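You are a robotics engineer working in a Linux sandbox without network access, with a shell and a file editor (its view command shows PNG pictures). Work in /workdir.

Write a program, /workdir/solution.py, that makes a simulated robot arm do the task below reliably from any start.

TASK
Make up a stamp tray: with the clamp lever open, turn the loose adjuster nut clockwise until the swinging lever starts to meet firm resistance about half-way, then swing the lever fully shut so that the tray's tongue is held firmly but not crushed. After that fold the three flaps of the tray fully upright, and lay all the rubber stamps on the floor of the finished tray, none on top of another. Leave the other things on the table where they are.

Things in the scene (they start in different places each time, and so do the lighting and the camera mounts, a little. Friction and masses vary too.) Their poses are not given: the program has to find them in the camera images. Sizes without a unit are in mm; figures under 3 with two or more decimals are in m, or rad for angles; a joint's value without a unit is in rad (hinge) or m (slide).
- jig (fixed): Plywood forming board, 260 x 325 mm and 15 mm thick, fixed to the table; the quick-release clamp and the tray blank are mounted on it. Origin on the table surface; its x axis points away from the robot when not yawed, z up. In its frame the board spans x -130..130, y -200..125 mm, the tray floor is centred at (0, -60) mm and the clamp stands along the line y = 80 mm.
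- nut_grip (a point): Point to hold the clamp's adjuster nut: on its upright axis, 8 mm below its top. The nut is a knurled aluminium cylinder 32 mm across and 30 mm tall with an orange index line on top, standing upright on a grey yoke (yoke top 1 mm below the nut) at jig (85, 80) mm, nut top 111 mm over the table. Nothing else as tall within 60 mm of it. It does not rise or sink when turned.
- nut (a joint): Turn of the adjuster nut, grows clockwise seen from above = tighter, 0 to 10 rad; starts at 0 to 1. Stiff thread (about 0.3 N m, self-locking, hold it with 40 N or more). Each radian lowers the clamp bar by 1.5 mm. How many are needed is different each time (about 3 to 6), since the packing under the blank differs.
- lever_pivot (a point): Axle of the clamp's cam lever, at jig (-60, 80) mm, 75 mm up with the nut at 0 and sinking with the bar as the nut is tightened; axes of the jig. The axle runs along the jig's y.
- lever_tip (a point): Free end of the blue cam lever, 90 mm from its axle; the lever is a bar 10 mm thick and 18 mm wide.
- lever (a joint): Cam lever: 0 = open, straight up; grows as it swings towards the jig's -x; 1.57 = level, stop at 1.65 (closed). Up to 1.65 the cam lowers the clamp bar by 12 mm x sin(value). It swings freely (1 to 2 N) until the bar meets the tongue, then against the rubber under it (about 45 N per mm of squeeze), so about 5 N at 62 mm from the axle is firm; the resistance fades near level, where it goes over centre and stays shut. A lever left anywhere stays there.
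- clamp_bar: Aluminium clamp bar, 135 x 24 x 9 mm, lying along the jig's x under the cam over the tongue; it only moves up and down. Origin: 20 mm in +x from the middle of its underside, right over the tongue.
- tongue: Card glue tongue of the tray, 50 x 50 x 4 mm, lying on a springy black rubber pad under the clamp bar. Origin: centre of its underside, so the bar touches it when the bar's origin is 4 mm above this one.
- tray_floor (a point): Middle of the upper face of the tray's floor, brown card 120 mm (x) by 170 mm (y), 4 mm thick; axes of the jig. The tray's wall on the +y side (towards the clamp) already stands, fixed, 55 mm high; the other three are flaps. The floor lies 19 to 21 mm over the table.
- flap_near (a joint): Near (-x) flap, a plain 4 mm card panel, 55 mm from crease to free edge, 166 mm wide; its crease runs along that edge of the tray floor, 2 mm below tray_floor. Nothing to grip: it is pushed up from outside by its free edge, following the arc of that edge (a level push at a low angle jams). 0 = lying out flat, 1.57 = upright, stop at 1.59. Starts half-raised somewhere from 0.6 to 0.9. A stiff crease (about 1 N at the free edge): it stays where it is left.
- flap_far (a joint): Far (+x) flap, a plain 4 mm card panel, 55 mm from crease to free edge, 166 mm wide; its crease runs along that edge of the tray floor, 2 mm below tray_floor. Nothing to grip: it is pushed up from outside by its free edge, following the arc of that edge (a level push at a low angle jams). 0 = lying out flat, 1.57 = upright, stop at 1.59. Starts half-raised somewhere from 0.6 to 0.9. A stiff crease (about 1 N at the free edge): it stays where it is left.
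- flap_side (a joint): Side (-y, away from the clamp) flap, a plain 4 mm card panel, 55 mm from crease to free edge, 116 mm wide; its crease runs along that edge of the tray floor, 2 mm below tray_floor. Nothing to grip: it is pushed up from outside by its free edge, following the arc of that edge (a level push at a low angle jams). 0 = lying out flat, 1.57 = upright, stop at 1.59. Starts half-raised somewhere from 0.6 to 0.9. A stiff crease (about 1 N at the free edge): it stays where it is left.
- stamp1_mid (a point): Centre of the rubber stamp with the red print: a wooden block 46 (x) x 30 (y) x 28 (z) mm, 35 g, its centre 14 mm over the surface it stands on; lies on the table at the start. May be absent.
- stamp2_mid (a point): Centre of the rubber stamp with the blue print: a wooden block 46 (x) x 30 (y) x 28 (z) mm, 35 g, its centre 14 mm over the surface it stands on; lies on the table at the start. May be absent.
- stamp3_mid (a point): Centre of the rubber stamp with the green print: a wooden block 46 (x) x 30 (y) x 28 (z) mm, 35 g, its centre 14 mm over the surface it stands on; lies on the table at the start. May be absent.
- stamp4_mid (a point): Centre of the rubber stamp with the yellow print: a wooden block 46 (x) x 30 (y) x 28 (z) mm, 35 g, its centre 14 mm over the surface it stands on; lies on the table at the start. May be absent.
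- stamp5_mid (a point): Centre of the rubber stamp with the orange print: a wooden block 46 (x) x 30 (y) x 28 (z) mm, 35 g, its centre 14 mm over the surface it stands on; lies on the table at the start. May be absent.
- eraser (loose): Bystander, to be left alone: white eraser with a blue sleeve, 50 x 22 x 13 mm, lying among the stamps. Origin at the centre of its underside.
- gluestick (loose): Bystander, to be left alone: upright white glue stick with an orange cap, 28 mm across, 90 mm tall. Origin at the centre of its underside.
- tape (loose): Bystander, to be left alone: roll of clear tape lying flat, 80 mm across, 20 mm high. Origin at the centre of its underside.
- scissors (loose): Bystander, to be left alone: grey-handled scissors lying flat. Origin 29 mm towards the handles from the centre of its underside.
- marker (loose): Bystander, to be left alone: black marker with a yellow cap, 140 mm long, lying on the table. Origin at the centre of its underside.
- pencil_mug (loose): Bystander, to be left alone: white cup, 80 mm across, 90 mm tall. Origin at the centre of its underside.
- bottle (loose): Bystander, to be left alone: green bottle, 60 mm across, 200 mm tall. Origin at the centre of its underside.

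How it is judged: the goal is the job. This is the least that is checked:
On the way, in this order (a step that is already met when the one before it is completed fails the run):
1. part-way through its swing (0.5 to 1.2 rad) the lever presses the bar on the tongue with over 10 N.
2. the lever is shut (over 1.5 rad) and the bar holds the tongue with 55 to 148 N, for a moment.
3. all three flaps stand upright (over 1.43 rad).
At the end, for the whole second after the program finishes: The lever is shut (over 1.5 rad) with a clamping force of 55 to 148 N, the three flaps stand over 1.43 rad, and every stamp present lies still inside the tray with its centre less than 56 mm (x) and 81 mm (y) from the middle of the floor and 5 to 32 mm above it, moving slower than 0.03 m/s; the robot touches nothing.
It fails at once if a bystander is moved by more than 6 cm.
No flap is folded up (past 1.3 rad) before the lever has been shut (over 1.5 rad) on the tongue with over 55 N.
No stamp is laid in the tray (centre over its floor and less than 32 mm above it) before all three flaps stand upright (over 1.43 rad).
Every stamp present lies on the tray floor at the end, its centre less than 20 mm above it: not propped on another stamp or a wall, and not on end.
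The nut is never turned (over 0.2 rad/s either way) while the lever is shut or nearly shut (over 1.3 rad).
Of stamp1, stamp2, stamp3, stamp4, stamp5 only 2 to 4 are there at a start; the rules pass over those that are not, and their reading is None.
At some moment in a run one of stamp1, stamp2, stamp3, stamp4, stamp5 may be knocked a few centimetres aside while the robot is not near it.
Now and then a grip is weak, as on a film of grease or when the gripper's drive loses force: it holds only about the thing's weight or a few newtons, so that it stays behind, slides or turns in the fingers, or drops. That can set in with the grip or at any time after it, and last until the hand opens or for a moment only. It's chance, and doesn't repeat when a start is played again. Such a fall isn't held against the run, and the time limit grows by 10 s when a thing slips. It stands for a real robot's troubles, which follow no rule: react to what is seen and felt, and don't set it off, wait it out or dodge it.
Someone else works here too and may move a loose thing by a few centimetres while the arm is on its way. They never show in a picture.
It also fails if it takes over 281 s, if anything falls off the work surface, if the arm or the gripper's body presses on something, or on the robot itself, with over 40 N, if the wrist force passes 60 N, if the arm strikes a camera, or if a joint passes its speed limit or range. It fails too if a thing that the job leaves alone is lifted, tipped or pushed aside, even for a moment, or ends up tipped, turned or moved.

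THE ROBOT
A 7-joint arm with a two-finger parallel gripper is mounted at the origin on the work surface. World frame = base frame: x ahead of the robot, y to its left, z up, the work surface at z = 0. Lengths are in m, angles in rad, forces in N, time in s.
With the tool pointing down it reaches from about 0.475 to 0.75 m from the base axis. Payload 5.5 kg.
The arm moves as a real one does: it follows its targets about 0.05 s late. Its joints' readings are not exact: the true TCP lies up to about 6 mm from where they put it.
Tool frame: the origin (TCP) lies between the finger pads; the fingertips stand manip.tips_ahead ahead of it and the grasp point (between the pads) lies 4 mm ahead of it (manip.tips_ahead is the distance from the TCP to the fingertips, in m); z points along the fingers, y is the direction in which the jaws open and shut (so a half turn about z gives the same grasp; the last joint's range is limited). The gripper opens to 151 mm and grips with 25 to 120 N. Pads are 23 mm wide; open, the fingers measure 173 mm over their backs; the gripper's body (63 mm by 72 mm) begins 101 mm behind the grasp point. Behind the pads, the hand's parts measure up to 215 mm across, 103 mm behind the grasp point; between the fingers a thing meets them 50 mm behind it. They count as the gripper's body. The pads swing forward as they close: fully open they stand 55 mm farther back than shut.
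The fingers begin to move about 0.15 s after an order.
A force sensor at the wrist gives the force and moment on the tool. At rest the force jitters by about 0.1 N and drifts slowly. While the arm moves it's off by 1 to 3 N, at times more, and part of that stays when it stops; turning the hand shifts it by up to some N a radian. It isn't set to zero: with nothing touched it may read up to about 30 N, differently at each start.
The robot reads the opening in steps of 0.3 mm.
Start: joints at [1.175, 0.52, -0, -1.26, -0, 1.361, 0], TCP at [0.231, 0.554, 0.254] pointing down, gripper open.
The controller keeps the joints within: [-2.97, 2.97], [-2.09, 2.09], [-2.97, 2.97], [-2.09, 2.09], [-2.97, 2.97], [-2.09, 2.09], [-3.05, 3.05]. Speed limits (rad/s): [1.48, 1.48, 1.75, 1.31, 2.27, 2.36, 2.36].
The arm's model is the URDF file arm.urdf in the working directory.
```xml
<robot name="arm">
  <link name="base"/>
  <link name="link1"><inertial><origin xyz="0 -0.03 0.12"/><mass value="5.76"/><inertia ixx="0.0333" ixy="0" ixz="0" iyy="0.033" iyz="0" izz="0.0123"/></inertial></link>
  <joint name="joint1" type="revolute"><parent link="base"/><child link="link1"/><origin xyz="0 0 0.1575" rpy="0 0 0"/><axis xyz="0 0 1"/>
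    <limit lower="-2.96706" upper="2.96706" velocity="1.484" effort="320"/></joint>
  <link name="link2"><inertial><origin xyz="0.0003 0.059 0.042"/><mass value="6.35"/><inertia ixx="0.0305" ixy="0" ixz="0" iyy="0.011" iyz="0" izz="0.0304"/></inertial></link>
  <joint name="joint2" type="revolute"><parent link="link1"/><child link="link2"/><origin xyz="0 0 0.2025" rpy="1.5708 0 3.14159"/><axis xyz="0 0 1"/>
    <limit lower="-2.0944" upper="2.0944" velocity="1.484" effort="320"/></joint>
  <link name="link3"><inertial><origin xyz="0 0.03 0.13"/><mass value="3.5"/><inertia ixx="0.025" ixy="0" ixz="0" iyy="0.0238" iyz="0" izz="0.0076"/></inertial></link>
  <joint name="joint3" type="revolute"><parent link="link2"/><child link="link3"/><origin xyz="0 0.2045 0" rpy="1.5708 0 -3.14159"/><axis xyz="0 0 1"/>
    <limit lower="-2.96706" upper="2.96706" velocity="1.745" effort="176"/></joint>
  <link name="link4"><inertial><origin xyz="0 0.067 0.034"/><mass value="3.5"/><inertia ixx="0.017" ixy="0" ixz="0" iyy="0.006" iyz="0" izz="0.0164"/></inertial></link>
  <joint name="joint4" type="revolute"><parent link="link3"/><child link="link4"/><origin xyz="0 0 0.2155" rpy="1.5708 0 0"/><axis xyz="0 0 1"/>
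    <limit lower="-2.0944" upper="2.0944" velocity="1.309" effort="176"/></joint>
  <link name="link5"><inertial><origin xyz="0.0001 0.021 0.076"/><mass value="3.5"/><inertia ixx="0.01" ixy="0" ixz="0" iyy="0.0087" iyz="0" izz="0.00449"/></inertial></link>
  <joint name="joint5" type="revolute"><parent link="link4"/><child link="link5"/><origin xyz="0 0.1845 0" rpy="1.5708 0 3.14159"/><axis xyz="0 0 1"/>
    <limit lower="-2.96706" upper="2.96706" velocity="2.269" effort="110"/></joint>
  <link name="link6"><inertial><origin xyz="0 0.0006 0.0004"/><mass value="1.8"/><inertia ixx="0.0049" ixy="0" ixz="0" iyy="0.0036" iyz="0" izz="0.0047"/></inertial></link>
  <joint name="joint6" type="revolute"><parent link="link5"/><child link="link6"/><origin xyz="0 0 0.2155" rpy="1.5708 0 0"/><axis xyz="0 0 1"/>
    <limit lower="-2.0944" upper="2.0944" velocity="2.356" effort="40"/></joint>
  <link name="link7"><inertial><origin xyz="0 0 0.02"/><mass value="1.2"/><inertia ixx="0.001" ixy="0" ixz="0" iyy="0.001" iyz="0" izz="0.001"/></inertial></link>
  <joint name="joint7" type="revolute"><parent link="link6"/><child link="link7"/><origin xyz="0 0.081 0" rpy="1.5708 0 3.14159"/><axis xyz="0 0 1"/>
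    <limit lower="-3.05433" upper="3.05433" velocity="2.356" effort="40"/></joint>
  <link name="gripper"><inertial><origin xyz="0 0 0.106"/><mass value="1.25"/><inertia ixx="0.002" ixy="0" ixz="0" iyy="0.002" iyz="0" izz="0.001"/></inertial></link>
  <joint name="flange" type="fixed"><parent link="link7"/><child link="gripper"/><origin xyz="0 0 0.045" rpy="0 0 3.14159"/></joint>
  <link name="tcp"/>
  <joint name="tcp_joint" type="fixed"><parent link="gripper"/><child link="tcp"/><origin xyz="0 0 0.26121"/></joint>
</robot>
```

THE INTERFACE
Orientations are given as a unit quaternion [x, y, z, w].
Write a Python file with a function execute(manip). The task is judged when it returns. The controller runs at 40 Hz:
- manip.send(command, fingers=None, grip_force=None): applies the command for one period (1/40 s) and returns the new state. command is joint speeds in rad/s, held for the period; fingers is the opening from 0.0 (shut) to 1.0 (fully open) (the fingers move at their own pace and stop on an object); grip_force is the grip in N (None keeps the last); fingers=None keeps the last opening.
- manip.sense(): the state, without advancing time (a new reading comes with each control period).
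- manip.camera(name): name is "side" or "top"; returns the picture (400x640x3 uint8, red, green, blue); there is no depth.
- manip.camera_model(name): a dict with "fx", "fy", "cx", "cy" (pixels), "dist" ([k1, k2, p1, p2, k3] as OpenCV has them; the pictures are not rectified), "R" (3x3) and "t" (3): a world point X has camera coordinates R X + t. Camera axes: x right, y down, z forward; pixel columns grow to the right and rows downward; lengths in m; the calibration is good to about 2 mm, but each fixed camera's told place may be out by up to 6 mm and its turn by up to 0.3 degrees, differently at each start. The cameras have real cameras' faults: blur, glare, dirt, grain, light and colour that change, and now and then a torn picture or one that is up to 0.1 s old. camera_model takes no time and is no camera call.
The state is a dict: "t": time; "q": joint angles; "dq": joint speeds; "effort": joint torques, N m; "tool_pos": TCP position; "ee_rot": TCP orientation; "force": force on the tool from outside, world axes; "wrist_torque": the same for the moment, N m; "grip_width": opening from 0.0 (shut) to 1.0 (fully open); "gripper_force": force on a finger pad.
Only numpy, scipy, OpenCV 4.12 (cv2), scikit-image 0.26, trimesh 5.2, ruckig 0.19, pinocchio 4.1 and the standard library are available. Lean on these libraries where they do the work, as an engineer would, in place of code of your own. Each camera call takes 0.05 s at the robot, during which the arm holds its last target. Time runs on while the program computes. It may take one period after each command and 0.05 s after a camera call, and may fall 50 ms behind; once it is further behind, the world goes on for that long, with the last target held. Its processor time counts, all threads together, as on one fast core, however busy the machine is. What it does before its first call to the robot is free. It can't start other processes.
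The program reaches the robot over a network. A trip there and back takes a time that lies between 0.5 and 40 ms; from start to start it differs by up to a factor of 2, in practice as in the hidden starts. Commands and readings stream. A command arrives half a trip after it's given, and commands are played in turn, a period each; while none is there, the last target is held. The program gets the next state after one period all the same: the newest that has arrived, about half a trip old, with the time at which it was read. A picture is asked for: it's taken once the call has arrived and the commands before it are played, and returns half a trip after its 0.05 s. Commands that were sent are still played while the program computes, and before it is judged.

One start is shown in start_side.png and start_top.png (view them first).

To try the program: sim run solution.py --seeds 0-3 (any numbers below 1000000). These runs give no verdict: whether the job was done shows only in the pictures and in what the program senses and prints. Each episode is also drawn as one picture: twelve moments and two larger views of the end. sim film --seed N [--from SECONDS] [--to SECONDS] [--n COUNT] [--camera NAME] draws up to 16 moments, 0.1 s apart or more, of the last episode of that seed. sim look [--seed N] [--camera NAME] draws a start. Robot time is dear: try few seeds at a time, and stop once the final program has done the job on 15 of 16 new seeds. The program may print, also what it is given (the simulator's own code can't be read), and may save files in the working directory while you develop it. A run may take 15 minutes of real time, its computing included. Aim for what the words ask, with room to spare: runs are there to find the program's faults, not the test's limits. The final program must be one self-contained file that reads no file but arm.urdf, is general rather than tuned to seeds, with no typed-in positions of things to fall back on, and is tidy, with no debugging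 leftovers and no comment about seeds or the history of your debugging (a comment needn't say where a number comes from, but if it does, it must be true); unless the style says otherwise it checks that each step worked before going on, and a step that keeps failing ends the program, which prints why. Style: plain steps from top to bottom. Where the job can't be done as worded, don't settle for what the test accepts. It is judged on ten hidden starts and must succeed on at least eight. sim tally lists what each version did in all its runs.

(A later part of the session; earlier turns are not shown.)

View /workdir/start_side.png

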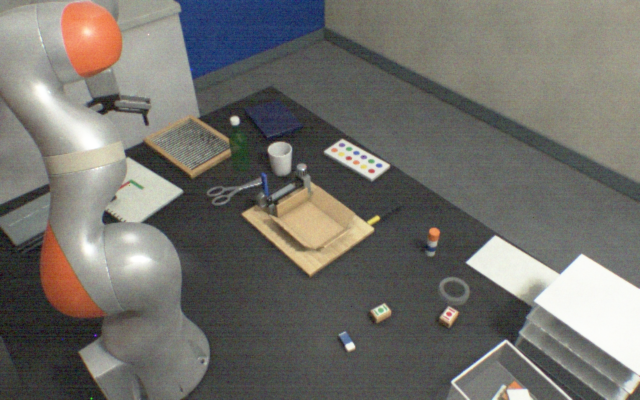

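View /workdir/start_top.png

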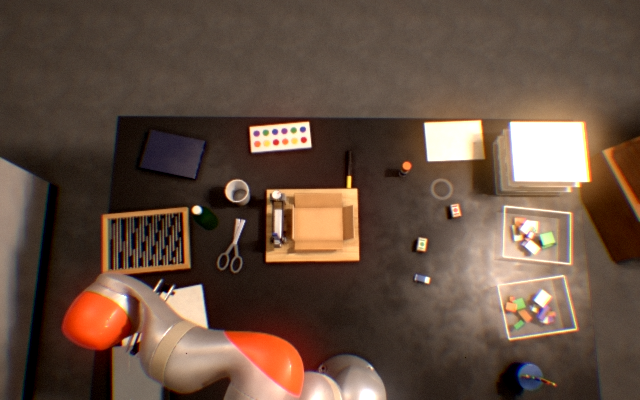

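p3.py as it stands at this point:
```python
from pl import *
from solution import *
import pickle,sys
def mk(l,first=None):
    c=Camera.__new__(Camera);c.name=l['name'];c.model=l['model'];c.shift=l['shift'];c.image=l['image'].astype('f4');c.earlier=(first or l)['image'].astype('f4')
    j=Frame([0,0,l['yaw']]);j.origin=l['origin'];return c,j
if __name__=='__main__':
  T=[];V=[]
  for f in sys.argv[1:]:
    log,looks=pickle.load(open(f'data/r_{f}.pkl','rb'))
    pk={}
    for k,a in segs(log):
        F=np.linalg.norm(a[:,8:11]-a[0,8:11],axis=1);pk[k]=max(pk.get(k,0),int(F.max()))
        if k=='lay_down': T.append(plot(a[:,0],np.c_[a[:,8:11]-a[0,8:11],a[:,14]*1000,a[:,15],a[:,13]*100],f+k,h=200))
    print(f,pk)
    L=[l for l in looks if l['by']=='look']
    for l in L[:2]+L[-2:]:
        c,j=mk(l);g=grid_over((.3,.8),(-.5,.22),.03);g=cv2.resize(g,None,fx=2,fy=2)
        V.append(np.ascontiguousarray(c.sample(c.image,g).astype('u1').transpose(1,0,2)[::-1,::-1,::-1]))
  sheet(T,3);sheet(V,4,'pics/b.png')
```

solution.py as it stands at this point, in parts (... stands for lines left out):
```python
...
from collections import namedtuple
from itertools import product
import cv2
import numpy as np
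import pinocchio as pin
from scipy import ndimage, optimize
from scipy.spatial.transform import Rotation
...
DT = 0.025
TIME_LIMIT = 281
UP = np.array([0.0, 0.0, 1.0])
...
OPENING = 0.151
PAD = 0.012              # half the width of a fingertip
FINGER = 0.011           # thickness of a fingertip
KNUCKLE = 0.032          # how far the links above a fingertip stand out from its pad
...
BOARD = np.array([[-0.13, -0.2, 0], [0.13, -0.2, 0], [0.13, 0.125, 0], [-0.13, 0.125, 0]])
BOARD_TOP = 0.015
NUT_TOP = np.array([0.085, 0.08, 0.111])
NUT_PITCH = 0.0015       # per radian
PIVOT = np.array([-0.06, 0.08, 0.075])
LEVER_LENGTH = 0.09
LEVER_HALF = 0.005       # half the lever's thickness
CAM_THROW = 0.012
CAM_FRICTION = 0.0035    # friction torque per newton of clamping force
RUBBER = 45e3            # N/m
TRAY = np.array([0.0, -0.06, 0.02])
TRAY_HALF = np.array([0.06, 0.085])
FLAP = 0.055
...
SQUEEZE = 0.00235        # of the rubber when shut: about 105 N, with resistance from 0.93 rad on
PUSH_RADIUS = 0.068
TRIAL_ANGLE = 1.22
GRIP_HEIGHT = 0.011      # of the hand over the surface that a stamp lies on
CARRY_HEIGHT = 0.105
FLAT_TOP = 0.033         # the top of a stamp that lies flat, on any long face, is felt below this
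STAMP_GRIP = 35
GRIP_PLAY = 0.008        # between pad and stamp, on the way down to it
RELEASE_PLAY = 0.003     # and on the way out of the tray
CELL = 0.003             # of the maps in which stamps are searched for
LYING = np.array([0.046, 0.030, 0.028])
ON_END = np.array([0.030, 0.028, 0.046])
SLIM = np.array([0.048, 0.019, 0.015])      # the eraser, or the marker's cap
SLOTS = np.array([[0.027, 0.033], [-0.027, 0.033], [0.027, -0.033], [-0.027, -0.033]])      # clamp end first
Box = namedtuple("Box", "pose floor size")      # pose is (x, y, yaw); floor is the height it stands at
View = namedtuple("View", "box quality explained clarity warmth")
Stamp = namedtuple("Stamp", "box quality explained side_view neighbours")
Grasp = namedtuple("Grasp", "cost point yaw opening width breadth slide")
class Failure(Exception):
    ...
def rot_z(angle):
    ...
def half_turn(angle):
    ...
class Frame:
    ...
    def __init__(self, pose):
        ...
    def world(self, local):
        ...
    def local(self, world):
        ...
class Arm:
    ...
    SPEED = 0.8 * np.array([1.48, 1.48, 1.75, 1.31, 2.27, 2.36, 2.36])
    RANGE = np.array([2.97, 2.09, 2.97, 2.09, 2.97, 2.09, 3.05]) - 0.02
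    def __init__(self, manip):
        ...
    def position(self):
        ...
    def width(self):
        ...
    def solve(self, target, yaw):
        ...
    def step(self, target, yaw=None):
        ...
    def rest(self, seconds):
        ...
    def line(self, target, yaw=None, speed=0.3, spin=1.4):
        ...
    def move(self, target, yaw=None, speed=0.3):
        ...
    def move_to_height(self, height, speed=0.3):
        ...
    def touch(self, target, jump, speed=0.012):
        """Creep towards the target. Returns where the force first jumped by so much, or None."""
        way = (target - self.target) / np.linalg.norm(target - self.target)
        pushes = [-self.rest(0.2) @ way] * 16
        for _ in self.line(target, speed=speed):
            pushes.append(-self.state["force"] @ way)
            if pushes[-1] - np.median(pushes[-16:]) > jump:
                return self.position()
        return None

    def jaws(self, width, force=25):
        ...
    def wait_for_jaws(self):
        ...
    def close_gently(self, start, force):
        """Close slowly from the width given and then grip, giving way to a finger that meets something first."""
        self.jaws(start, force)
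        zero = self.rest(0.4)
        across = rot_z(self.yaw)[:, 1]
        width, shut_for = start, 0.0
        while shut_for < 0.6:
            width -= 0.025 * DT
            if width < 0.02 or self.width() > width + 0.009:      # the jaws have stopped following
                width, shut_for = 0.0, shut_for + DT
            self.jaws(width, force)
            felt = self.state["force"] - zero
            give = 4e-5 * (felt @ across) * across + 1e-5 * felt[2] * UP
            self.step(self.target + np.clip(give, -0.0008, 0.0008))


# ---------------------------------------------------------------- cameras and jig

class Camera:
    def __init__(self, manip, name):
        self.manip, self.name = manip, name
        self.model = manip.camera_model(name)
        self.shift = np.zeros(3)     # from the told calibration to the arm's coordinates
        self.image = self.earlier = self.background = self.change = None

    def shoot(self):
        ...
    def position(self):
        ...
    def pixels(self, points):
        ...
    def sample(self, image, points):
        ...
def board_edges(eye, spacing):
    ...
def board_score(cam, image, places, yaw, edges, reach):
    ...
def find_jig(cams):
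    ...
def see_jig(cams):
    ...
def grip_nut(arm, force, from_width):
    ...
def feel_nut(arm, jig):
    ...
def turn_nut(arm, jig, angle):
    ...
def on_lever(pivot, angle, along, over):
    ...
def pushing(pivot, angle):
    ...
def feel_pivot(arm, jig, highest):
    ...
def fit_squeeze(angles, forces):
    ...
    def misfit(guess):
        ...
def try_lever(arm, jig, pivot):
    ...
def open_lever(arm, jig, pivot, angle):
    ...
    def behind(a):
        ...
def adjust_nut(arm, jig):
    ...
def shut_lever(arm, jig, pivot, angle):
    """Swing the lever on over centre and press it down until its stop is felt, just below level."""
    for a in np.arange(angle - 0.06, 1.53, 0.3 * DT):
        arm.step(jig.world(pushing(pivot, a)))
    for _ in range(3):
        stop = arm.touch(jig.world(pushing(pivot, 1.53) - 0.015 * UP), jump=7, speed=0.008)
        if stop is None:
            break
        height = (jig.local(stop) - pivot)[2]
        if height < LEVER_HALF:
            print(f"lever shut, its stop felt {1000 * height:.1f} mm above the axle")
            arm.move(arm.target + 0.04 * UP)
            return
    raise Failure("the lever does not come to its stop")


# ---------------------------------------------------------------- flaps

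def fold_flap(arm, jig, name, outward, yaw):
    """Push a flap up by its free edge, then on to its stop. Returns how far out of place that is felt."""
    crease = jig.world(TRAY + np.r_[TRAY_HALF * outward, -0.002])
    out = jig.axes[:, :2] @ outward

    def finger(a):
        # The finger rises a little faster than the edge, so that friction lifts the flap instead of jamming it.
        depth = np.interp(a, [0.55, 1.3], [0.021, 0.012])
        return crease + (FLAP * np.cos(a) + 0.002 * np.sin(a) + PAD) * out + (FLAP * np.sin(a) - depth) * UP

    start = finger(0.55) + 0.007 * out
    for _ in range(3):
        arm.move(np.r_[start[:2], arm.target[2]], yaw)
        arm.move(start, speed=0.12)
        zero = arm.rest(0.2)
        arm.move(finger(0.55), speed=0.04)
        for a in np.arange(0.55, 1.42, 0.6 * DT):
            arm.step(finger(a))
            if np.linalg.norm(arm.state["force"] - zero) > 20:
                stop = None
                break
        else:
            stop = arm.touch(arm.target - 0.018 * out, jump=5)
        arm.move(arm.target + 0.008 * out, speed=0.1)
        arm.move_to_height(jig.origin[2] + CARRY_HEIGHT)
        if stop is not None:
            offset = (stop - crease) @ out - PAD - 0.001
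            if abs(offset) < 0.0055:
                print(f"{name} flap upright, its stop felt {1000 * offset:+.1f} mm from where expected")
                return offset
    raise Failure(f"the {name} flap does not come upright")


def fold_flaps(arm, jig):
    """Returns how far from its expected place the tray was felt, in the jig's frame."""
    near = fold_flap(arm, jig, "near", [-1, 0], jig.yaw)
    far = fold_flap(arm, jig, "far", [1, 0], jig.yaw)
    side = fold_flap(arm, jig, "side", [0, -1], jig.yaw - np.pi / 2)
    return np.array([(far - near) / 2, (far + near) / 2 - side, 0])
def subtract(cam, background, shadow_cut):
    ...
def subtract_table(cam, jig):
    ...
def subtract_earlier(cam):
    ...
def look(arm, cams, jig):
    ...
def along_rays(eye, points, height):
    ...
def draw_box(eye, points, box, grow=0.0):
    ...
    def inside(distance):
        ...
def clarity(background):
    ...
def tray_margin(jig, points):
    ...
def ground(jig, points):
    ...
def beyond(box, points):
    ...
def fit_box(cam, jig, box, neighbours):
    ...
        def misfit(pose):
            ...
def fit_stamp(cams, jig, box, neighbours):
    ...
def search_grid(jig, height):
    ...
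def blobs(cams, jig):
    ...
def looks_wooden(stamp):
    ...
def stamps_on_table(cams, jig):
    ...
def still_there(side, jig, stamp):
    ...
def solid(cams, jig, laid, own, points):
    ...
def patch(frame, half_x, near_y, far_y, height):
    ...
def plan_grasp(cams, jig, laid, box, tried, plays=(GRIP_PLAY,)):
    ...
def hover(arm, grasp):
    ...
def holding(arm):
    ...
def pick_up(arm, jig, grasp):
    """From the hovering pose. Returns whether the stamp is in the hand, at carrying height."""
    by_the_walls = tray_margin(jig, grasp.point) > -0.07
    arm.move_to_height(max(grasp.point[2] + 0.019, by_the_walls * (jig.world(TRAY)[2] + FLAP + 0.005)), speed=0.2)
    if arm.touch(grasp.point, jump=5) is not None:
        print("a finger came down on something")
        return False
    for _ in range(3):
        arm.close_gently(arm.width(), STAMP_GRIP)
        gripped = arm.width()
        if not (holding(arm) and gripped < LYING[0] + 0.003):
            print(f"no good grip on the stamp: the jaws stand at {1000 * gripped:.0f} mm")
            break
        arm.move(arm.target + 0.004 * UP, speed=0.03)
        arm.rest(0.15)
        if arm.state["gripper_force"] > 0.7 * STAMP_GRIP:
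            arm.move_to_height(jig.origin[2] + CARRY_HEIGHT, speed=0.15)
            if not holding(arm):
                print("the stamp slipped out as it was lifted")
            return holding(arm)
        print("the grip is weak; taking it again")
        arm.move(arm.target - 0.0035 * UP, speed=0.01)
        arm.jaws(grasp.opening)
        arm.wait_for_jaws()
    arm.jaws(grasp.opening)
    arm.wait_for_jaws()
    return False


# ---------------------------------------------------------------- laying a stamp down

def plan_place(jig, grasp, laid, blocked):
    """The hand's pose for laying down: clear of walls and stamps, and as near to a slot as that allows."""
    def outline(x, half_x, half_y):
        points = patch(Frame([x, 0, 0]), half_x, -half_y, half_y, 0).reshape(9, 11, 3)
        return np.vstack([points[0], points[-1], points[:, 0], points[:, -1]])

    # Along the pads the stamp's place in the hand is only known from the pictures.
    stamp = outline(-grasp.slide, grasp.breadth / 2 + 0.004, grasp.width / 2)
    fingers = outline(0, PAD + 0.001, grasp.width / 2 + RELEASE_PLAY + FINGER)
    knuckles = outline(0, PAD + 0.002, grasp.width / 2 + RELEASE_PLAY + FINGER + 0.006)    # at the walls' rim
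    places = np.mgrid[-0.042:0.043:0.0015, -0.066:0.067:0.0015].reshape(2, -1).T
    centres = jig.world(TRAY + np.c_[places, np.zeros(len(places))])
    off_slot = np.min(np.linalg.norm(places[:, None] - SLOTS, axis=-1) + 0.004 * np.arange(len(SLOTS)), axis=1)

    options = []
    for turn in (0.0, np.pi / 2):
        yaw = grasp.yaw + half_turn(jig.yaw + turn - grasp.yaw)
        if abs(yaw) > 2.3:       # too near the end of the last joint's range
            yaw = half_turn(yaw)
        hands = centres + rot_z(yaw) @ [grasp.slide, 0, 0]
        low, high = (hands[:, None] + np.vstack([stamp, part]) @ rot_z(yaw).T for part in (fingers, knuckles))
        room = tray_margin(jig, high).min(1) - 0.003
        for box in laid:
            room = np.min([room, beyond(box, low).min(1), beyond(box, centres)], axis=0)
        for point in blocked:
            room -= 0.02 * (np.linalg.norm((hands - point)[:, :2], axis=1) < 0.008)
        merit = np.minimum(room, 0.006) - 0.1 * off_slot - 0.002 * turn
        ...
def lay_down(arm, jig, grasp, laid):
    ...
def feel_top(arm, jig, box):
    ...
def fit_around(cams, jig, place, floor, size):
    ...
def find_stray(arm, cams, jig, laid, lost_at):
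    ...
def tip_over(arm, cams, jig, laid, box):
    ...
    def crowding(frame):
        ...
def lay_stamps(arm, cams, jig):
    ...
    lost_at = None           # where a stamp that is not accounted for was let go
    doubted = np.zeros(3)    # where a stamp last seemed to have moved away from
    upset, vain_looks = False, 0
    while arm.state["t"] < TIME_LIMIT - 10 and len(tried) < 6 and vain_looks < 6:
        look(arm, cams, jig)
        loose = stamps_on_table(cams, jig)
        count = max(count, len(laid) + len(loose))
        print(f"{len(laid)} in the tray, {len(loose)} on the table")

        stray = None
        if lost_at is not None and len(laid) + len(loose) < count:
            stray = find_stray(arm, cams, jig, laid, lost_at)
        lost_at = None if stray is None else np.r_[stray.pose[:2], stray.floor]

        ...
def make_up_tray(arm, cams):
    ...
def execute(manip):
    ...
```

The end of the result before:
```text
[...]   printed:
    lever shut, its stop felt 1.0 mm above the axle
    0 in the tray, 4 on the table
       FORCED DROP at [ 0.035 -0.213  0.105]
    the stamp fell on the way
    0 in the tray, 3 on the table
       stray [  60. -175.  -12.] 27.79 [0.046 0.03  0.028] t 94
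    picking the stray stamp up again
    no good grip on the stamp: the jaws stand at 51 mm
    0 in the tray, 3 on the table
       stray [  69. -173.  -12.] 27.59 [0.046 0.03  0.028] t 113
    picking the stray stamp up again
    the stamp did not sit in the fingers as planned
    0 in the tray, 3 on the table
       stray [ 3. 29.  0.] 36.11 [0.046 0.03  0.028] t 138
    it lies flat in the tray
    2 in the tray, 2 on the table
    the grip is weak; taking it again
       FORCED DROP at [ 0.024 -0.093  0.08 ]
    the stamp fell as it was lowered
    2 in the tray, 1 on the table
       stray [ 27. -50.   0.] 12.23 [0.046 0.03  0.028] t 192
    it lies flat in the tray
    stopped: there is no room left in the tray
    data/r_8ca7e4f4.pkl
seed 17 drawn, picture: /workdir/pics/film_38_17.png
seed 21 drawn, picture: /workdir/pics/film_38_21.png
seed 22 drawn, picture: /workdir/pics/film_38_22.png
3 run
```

```bash
cd /workdir; python - <<'E'
import pickle,numpy as np,os
from p3 import *
T=[];V=[]
for f in('8e1e653a','8c798ea8','8ca7e4f4'):
  log,looks=pickle.load(open(f'data/r_{f}.pkl','rb'))
  a=np.array([r for k,r in log]);k=np.array([k in('pick_up','close_gently') for k,r in log])&(a[:,0]>70)
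  idx=np.flatnonzero(k)
  for g in np.split(idx,np.flatnonzero(np.diff(idx)>1)+1):
    b=a[g];T.append(plot(b[:,0],np.c_[b[:,8:11]-b[0,8:11],b[:,14]*1000,b[:,15]],f,h=180,w=450))
  for l in [l for l in looks if l['by']=='look'][-2:]:
    c,j=mk(l);g=j.world(np.mgrid[.09:-.09:-.001,.09:-.36:-.001,.04:1].transpose(1,2,3,0)[:180,:450,0]);V.append(c.sample(c.image,g).astype('u1')[...,::-1])
sheet(T+V,4)
E
```

View /workdir/pics/a.png

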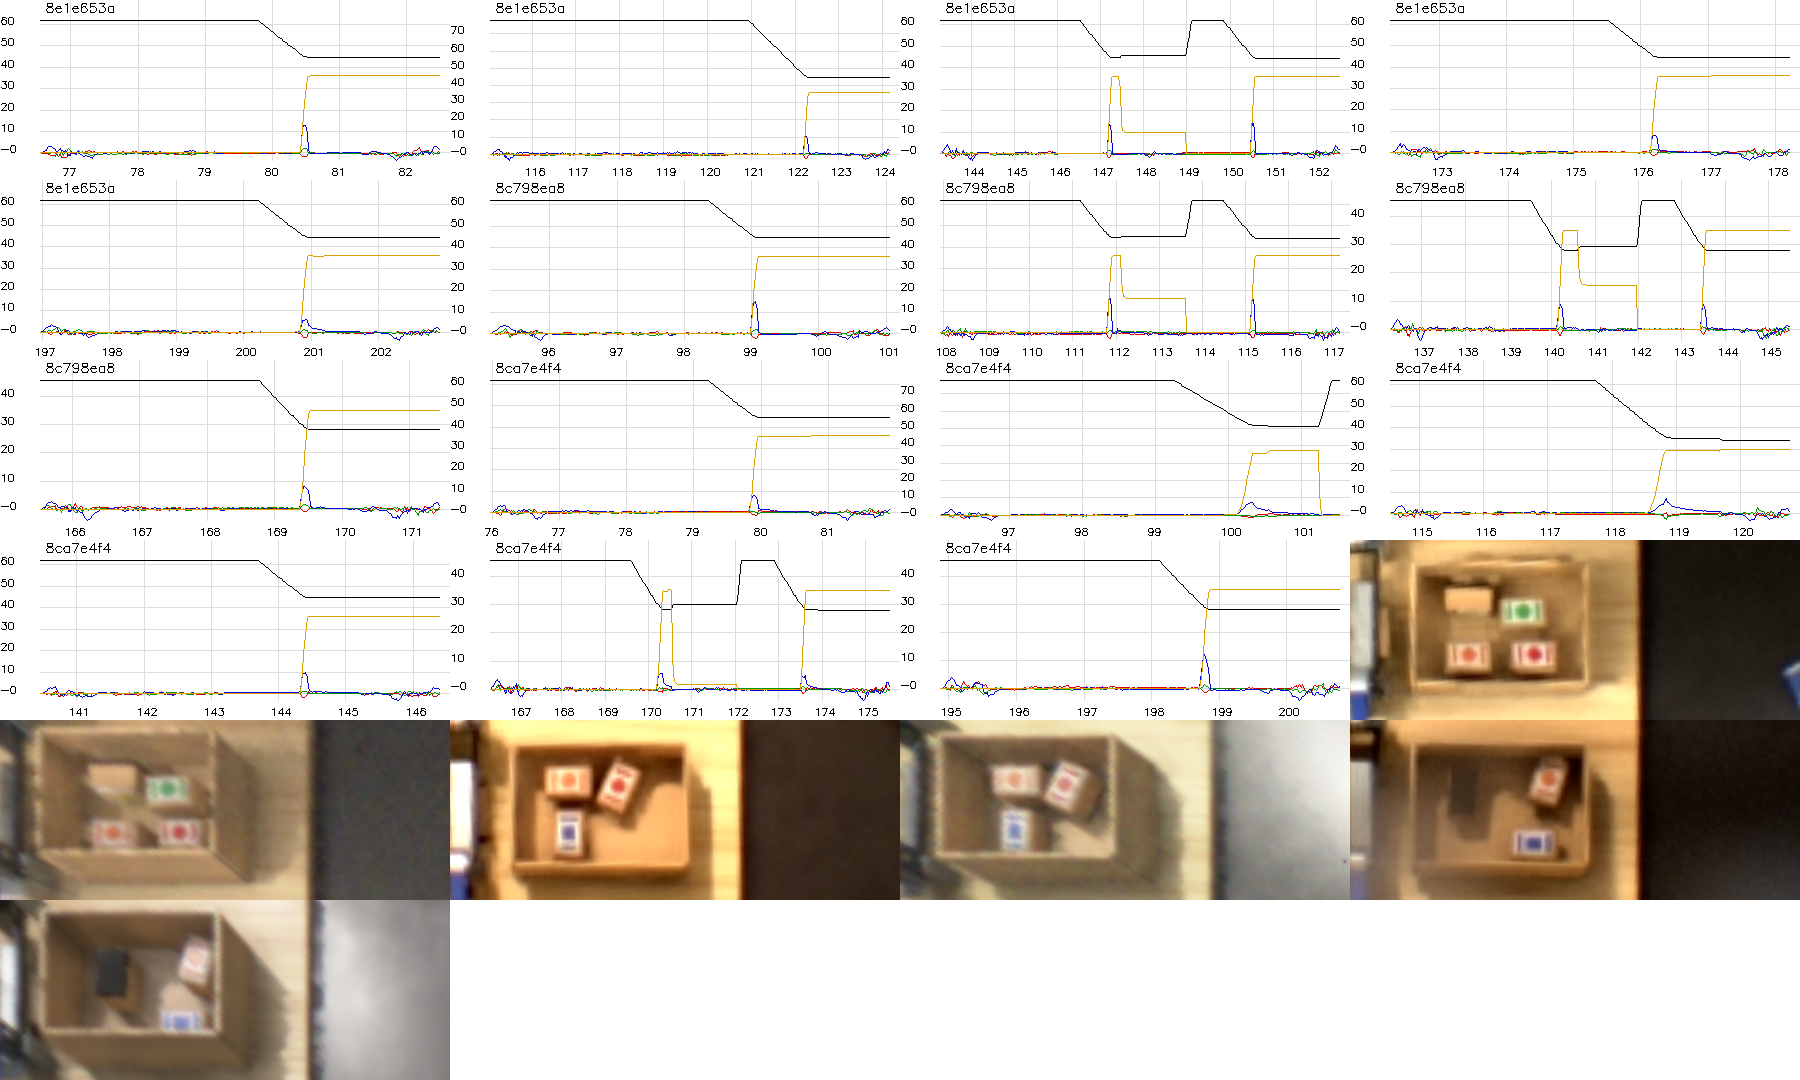

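```bash
cd /workdir; python - <<'E'
s=open('solution.py').read()
def rep(a,b):
    global s
    assert a in s,a
    s=s.replace(a,b)
def between(a,b,new):
    global s
    i=s.index(a);j=s.index(b,i);s=s[:i]+new+s[j:]
between("        width, shut_for = start","\n\n# ---------------------------------------------------------------- cameras",'''        width, shut_for = start, 0.0
        while shut_for < 0.6:
            width -= 0.025 * DT
            if width < 0.02 or self.width() > width + 0.009:      # the jaws have stopped following
                width, shut_for = 0.0, shut_for + DT
            self.jaws(width, force)
            felt = self.state["force"] - zero
            if shut_for > 0.1 and abs(felt @ across) < 1 and abs(felt[2]) < 2:
                return
            give = 4e-5 * (felt @ across) * across + 1e-5 * felt[2] * UP
            self.step(self.target + np.clip(give, -0.0008, 0.0008))
''')
between("    for _ in range(3):\n        arm.close_gently","# ---------------------------------------------------------------- laying",'''    for _ in range(3):
        arm.close_gently(grasp.opening, STAMP_GRIP)
        if not (holding(arm) and arm.width() < LYING[0] + 0.003):
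            print(f"no good grip on the stamp: the jaws stand at {1000 * arm.width():.0f} mm")
            break
        # While the stamp is still low, a grip that goes weak is worth setting down and taking again.
        low = arm.target
        for _ in arm.line(np.r_[low[:2], jig.origin[2] + CARRY_HEIGHT], speed=0.1):
            if arm.state["gripper_force"] < 0.7 * STAMP_GRIP and arm.target[2] < low[2] + 0.04:
                break
        else:
            if not holding(arm):
                print("the stamp slipped out as it was lifted")
            return holding(arm)
        print("the grip is weak")
        arm.rest(0.1)
        if not holding(arm):
            return False
        back = low[2] if arm.target[2] < low[2] + 0.002 else arm.touch(low, jump=4)
        arm.jaws(grasp.opening)
        arm.wait_for_jaws()
        if arm.touch(grasp.point - 0.0005 * UP, jump=5) is not None:
            return False
    arm.jaws(grasp.opening)
    arm.wait_for_jaws()
    return False


''')
rep("        back = low[2] if arm.target[2] < low[2] + 0.002 else arm.touch(low, jump=4)\n","        arm.touch(low, jump=4)\n")
rep("grasp.point - 0.0005 * UP, jump=5","grasp.point, jump=5")
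rep("way = (target - self.target) / np.linalg.norm(target - self.target)","way = (target - self.target) / max(np.linalg.norm(target - self.target), 1e-9)")
between("        low, high = (hands","        for point in blocked",'''        body, tips, links = (hands[:, None] + part @ rot_z(yaw).T for part in (stamp, fingers, knuckles))
        # The stamp must have room. The fingers should; if they land on something, the stamp is let go a little high.
        room = np.minimum(tray_margin(jig, body).min(1), tray_margin(jig, tips).min(1)) - 0.003
        spare = tray_margin(jig, links).min(1) - 0.003
        for box in laid:
            room = np.min([room, beyond(box, body).min(1), beyond(box, centres)], axis=0)
            spare = np.minimum(spare, beyond(box, tips).min(1))
''')
rep("merit = np.minimum(room, 0.006) - 0.1 * off_slot - 0.002 * turn","merit = 2 * np.minimum(room, 0.006) + np.clip(spare, -0.003, 0.006) - 0.15 * off_slot - 0.002 * turn")
open('solution.py','w').write(s)
E
cat > t5.py <<'E'
from solution import *
jig=Frame([.55,.1,0])
for ws in [(46,46,46,46),(30,30,30,30),(30,46,46,30),(46,30,30,46),(46,46,46,30),(30,30,46,46),(46,30,46,30)]:
    laid=[]
    for w in ws:
        h,y,b=plan_place(jig,Grasp(0,0,-.5,0,w/1e3,(76-w)/1e3,0),laid,[]);laid.append(b);print(w,np.round(1e3*(jig.local(h)-TRAY))[:2],round(y,2),end='; ')
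    print()
E
python t5.py; cat solution.py harness.py > x.py; sim run x.py --seeds 100-103 | grep -v -e 'flap upright' -e 'in the tray,'
```

```text
46 [27. 33.] 0.0; 46 [-27.  33.] 0.0; 46 [ 27. -33.] 0.0; 46 [-27. -33.] 0.0; 
30 [24. 33.] 0.0; 30 [ 24. -33.] 0.0; 30 [-28.  33.] 0.0; 30 [-28. -33.] 0.0; 
30 [24. 33.] 0.0; 46 [-27.  33.] 0.0; 46 [ 27. -33.] 0.0; 30 [-24. -33.] 0.0; 
46 [27. 33.] 0.0; 30 [-24.  33.] 0.0; 30 [ 24. -33.] 0.0; 46 [-27. -33.] 0.0; 
46 [27. 33.] 0.0; 46 [-27.  33.] 0.0; 46 [ 27. -33.] 0.0; 30 [-24. -33.] 0.0; 
30 [24. 33.] 0.0; 30 [ 24. -33.] 0.0; 46 [-27.  33.] 0.0; 46 [-27. -33.] 0.0; 
46 [27. 33.] 0.0; 30 [-24.  33.] 0.0; 46 [ 27. -33.] 0.0; 30 [-24. -33.] 0.0; 
seed 100: ran (95.87 s, 1.79 s of it while the program computed)
  peaks (forces smoothed over 0.04 s; joint_speed as a share of its limit): {'wrist_N': 21.34, 'joint_speed': 0.78}; upsets: ['stamp2 knocked at 8.1 s']
  printed:
    nut at about 3.24 rad: resistance from 0.90 rad on, for about 118 N when shut
    lever shut, its stop felt 1.3 mm above the axle
       place [27. 33.  0.] w 0.046 slide 0.000 cost 0.00 t 62
       place [-24.  33.   0.] w 0.03 slide 0.000 cost 0.04 t 82
    the tray is made up
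    data/r_9728d412.pkl
seed 101: ran (112.97 s, 1.84 s of it while the program computed)
  peaks (forces smoothed over 0.04 s; joint_speed as a share of its limit): {'wrist_N': 22.39, 'joint_speed': 0.78}; upsets: ['stamp4 knocked at 30.4 s']
  printed:
    nut at about 2.72 rad: resistance from 0.99 rad on, for about 90 N when shut
    nut at about 2.89 rad: resistance from 0.93 rad on, for about 106 N when shut
    lever shut, its stop felt 1.0 mm above the axle
       place [27. 33.  0.] w 0.046 slide 0.000 cost 0.00 t 79
       place [-27.  33.   0.] w 0.046 slide 0.000 cost 0.00 t 99
    the tray is made up
    data/r_982433f3.pkl
seed 102: ran (101.61 s, 2.74 s of it while the program computed)
  peaks (forces smoothed over 0.04 s; joint_speed as a share of its limit): {'wrist_N': 22.56, 'joint_speed': 0.79}; upsets: ['stamp5 knocked at 10.8 s', 'stamp2 was moved 26 mm at 55.5 s']
  printed:
    nut at about 2.91 rad: resistance from 0.93 rad on, for about 107 N when shut
    lever shut, its stop felt 1.1 mm above the axle
    the stamp seems to have moved
       place [27. 33.  0.] w 0.046 slide 0.000 cost 0.00 t 68
       place [-27.  33.   0.] w 0.046 slide 0.000 cost 0.02 t 88
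    the tray is made up
    data/r_979af869.pkl
seed 103: ran (160.76 s, 4.4 s of it while the program computed)
  peaks (forces smoothed over 0.04 s; joint_speed as a share of its limit): {'wrist_N': 21.02, 'joint_speed': 0.79}; upsets: ['stamp4 knocked at 23.4 s', 'stamp1 was moved 18 mm at 73.6 s']
  printed:
    nut at about 3.10 rad: resistance from 1.10 rad on, for about 59 N when shut
    nut at about 3.80 rad: resistance from 0.94 rad on, for about 102 N when shut
    lever shut, its stop felt 1.2 mm above the axle
       place [27. 33.  0.] w 0.046 slide 0.000 cost 0.00 t 80
    the grip is weak
       place [-27.  33.   0.] w 0.046 slide 0.000 cost 0.00 t 103
       place [ 27. -33.   0.] w 0.046 slide 0.000 cost 0.00 t 124
    the grip is weak
       place [-27. -33.   0.] w 0.046 slide 0.000 cost 0.01 t 147
    the tray is made up
    data/r_9ae38557.pkl
seed 100 drawn, picture: /workdir/pics/film_42_100.png
seed 101 drawn, picture: /workdir/pics/film_42_101.png
seed 102 drawn, picture: /workdir/pics/film_42_102.png
seed 103 drawn, picture: /workdir/pics/film_42_103.png
4 run
```

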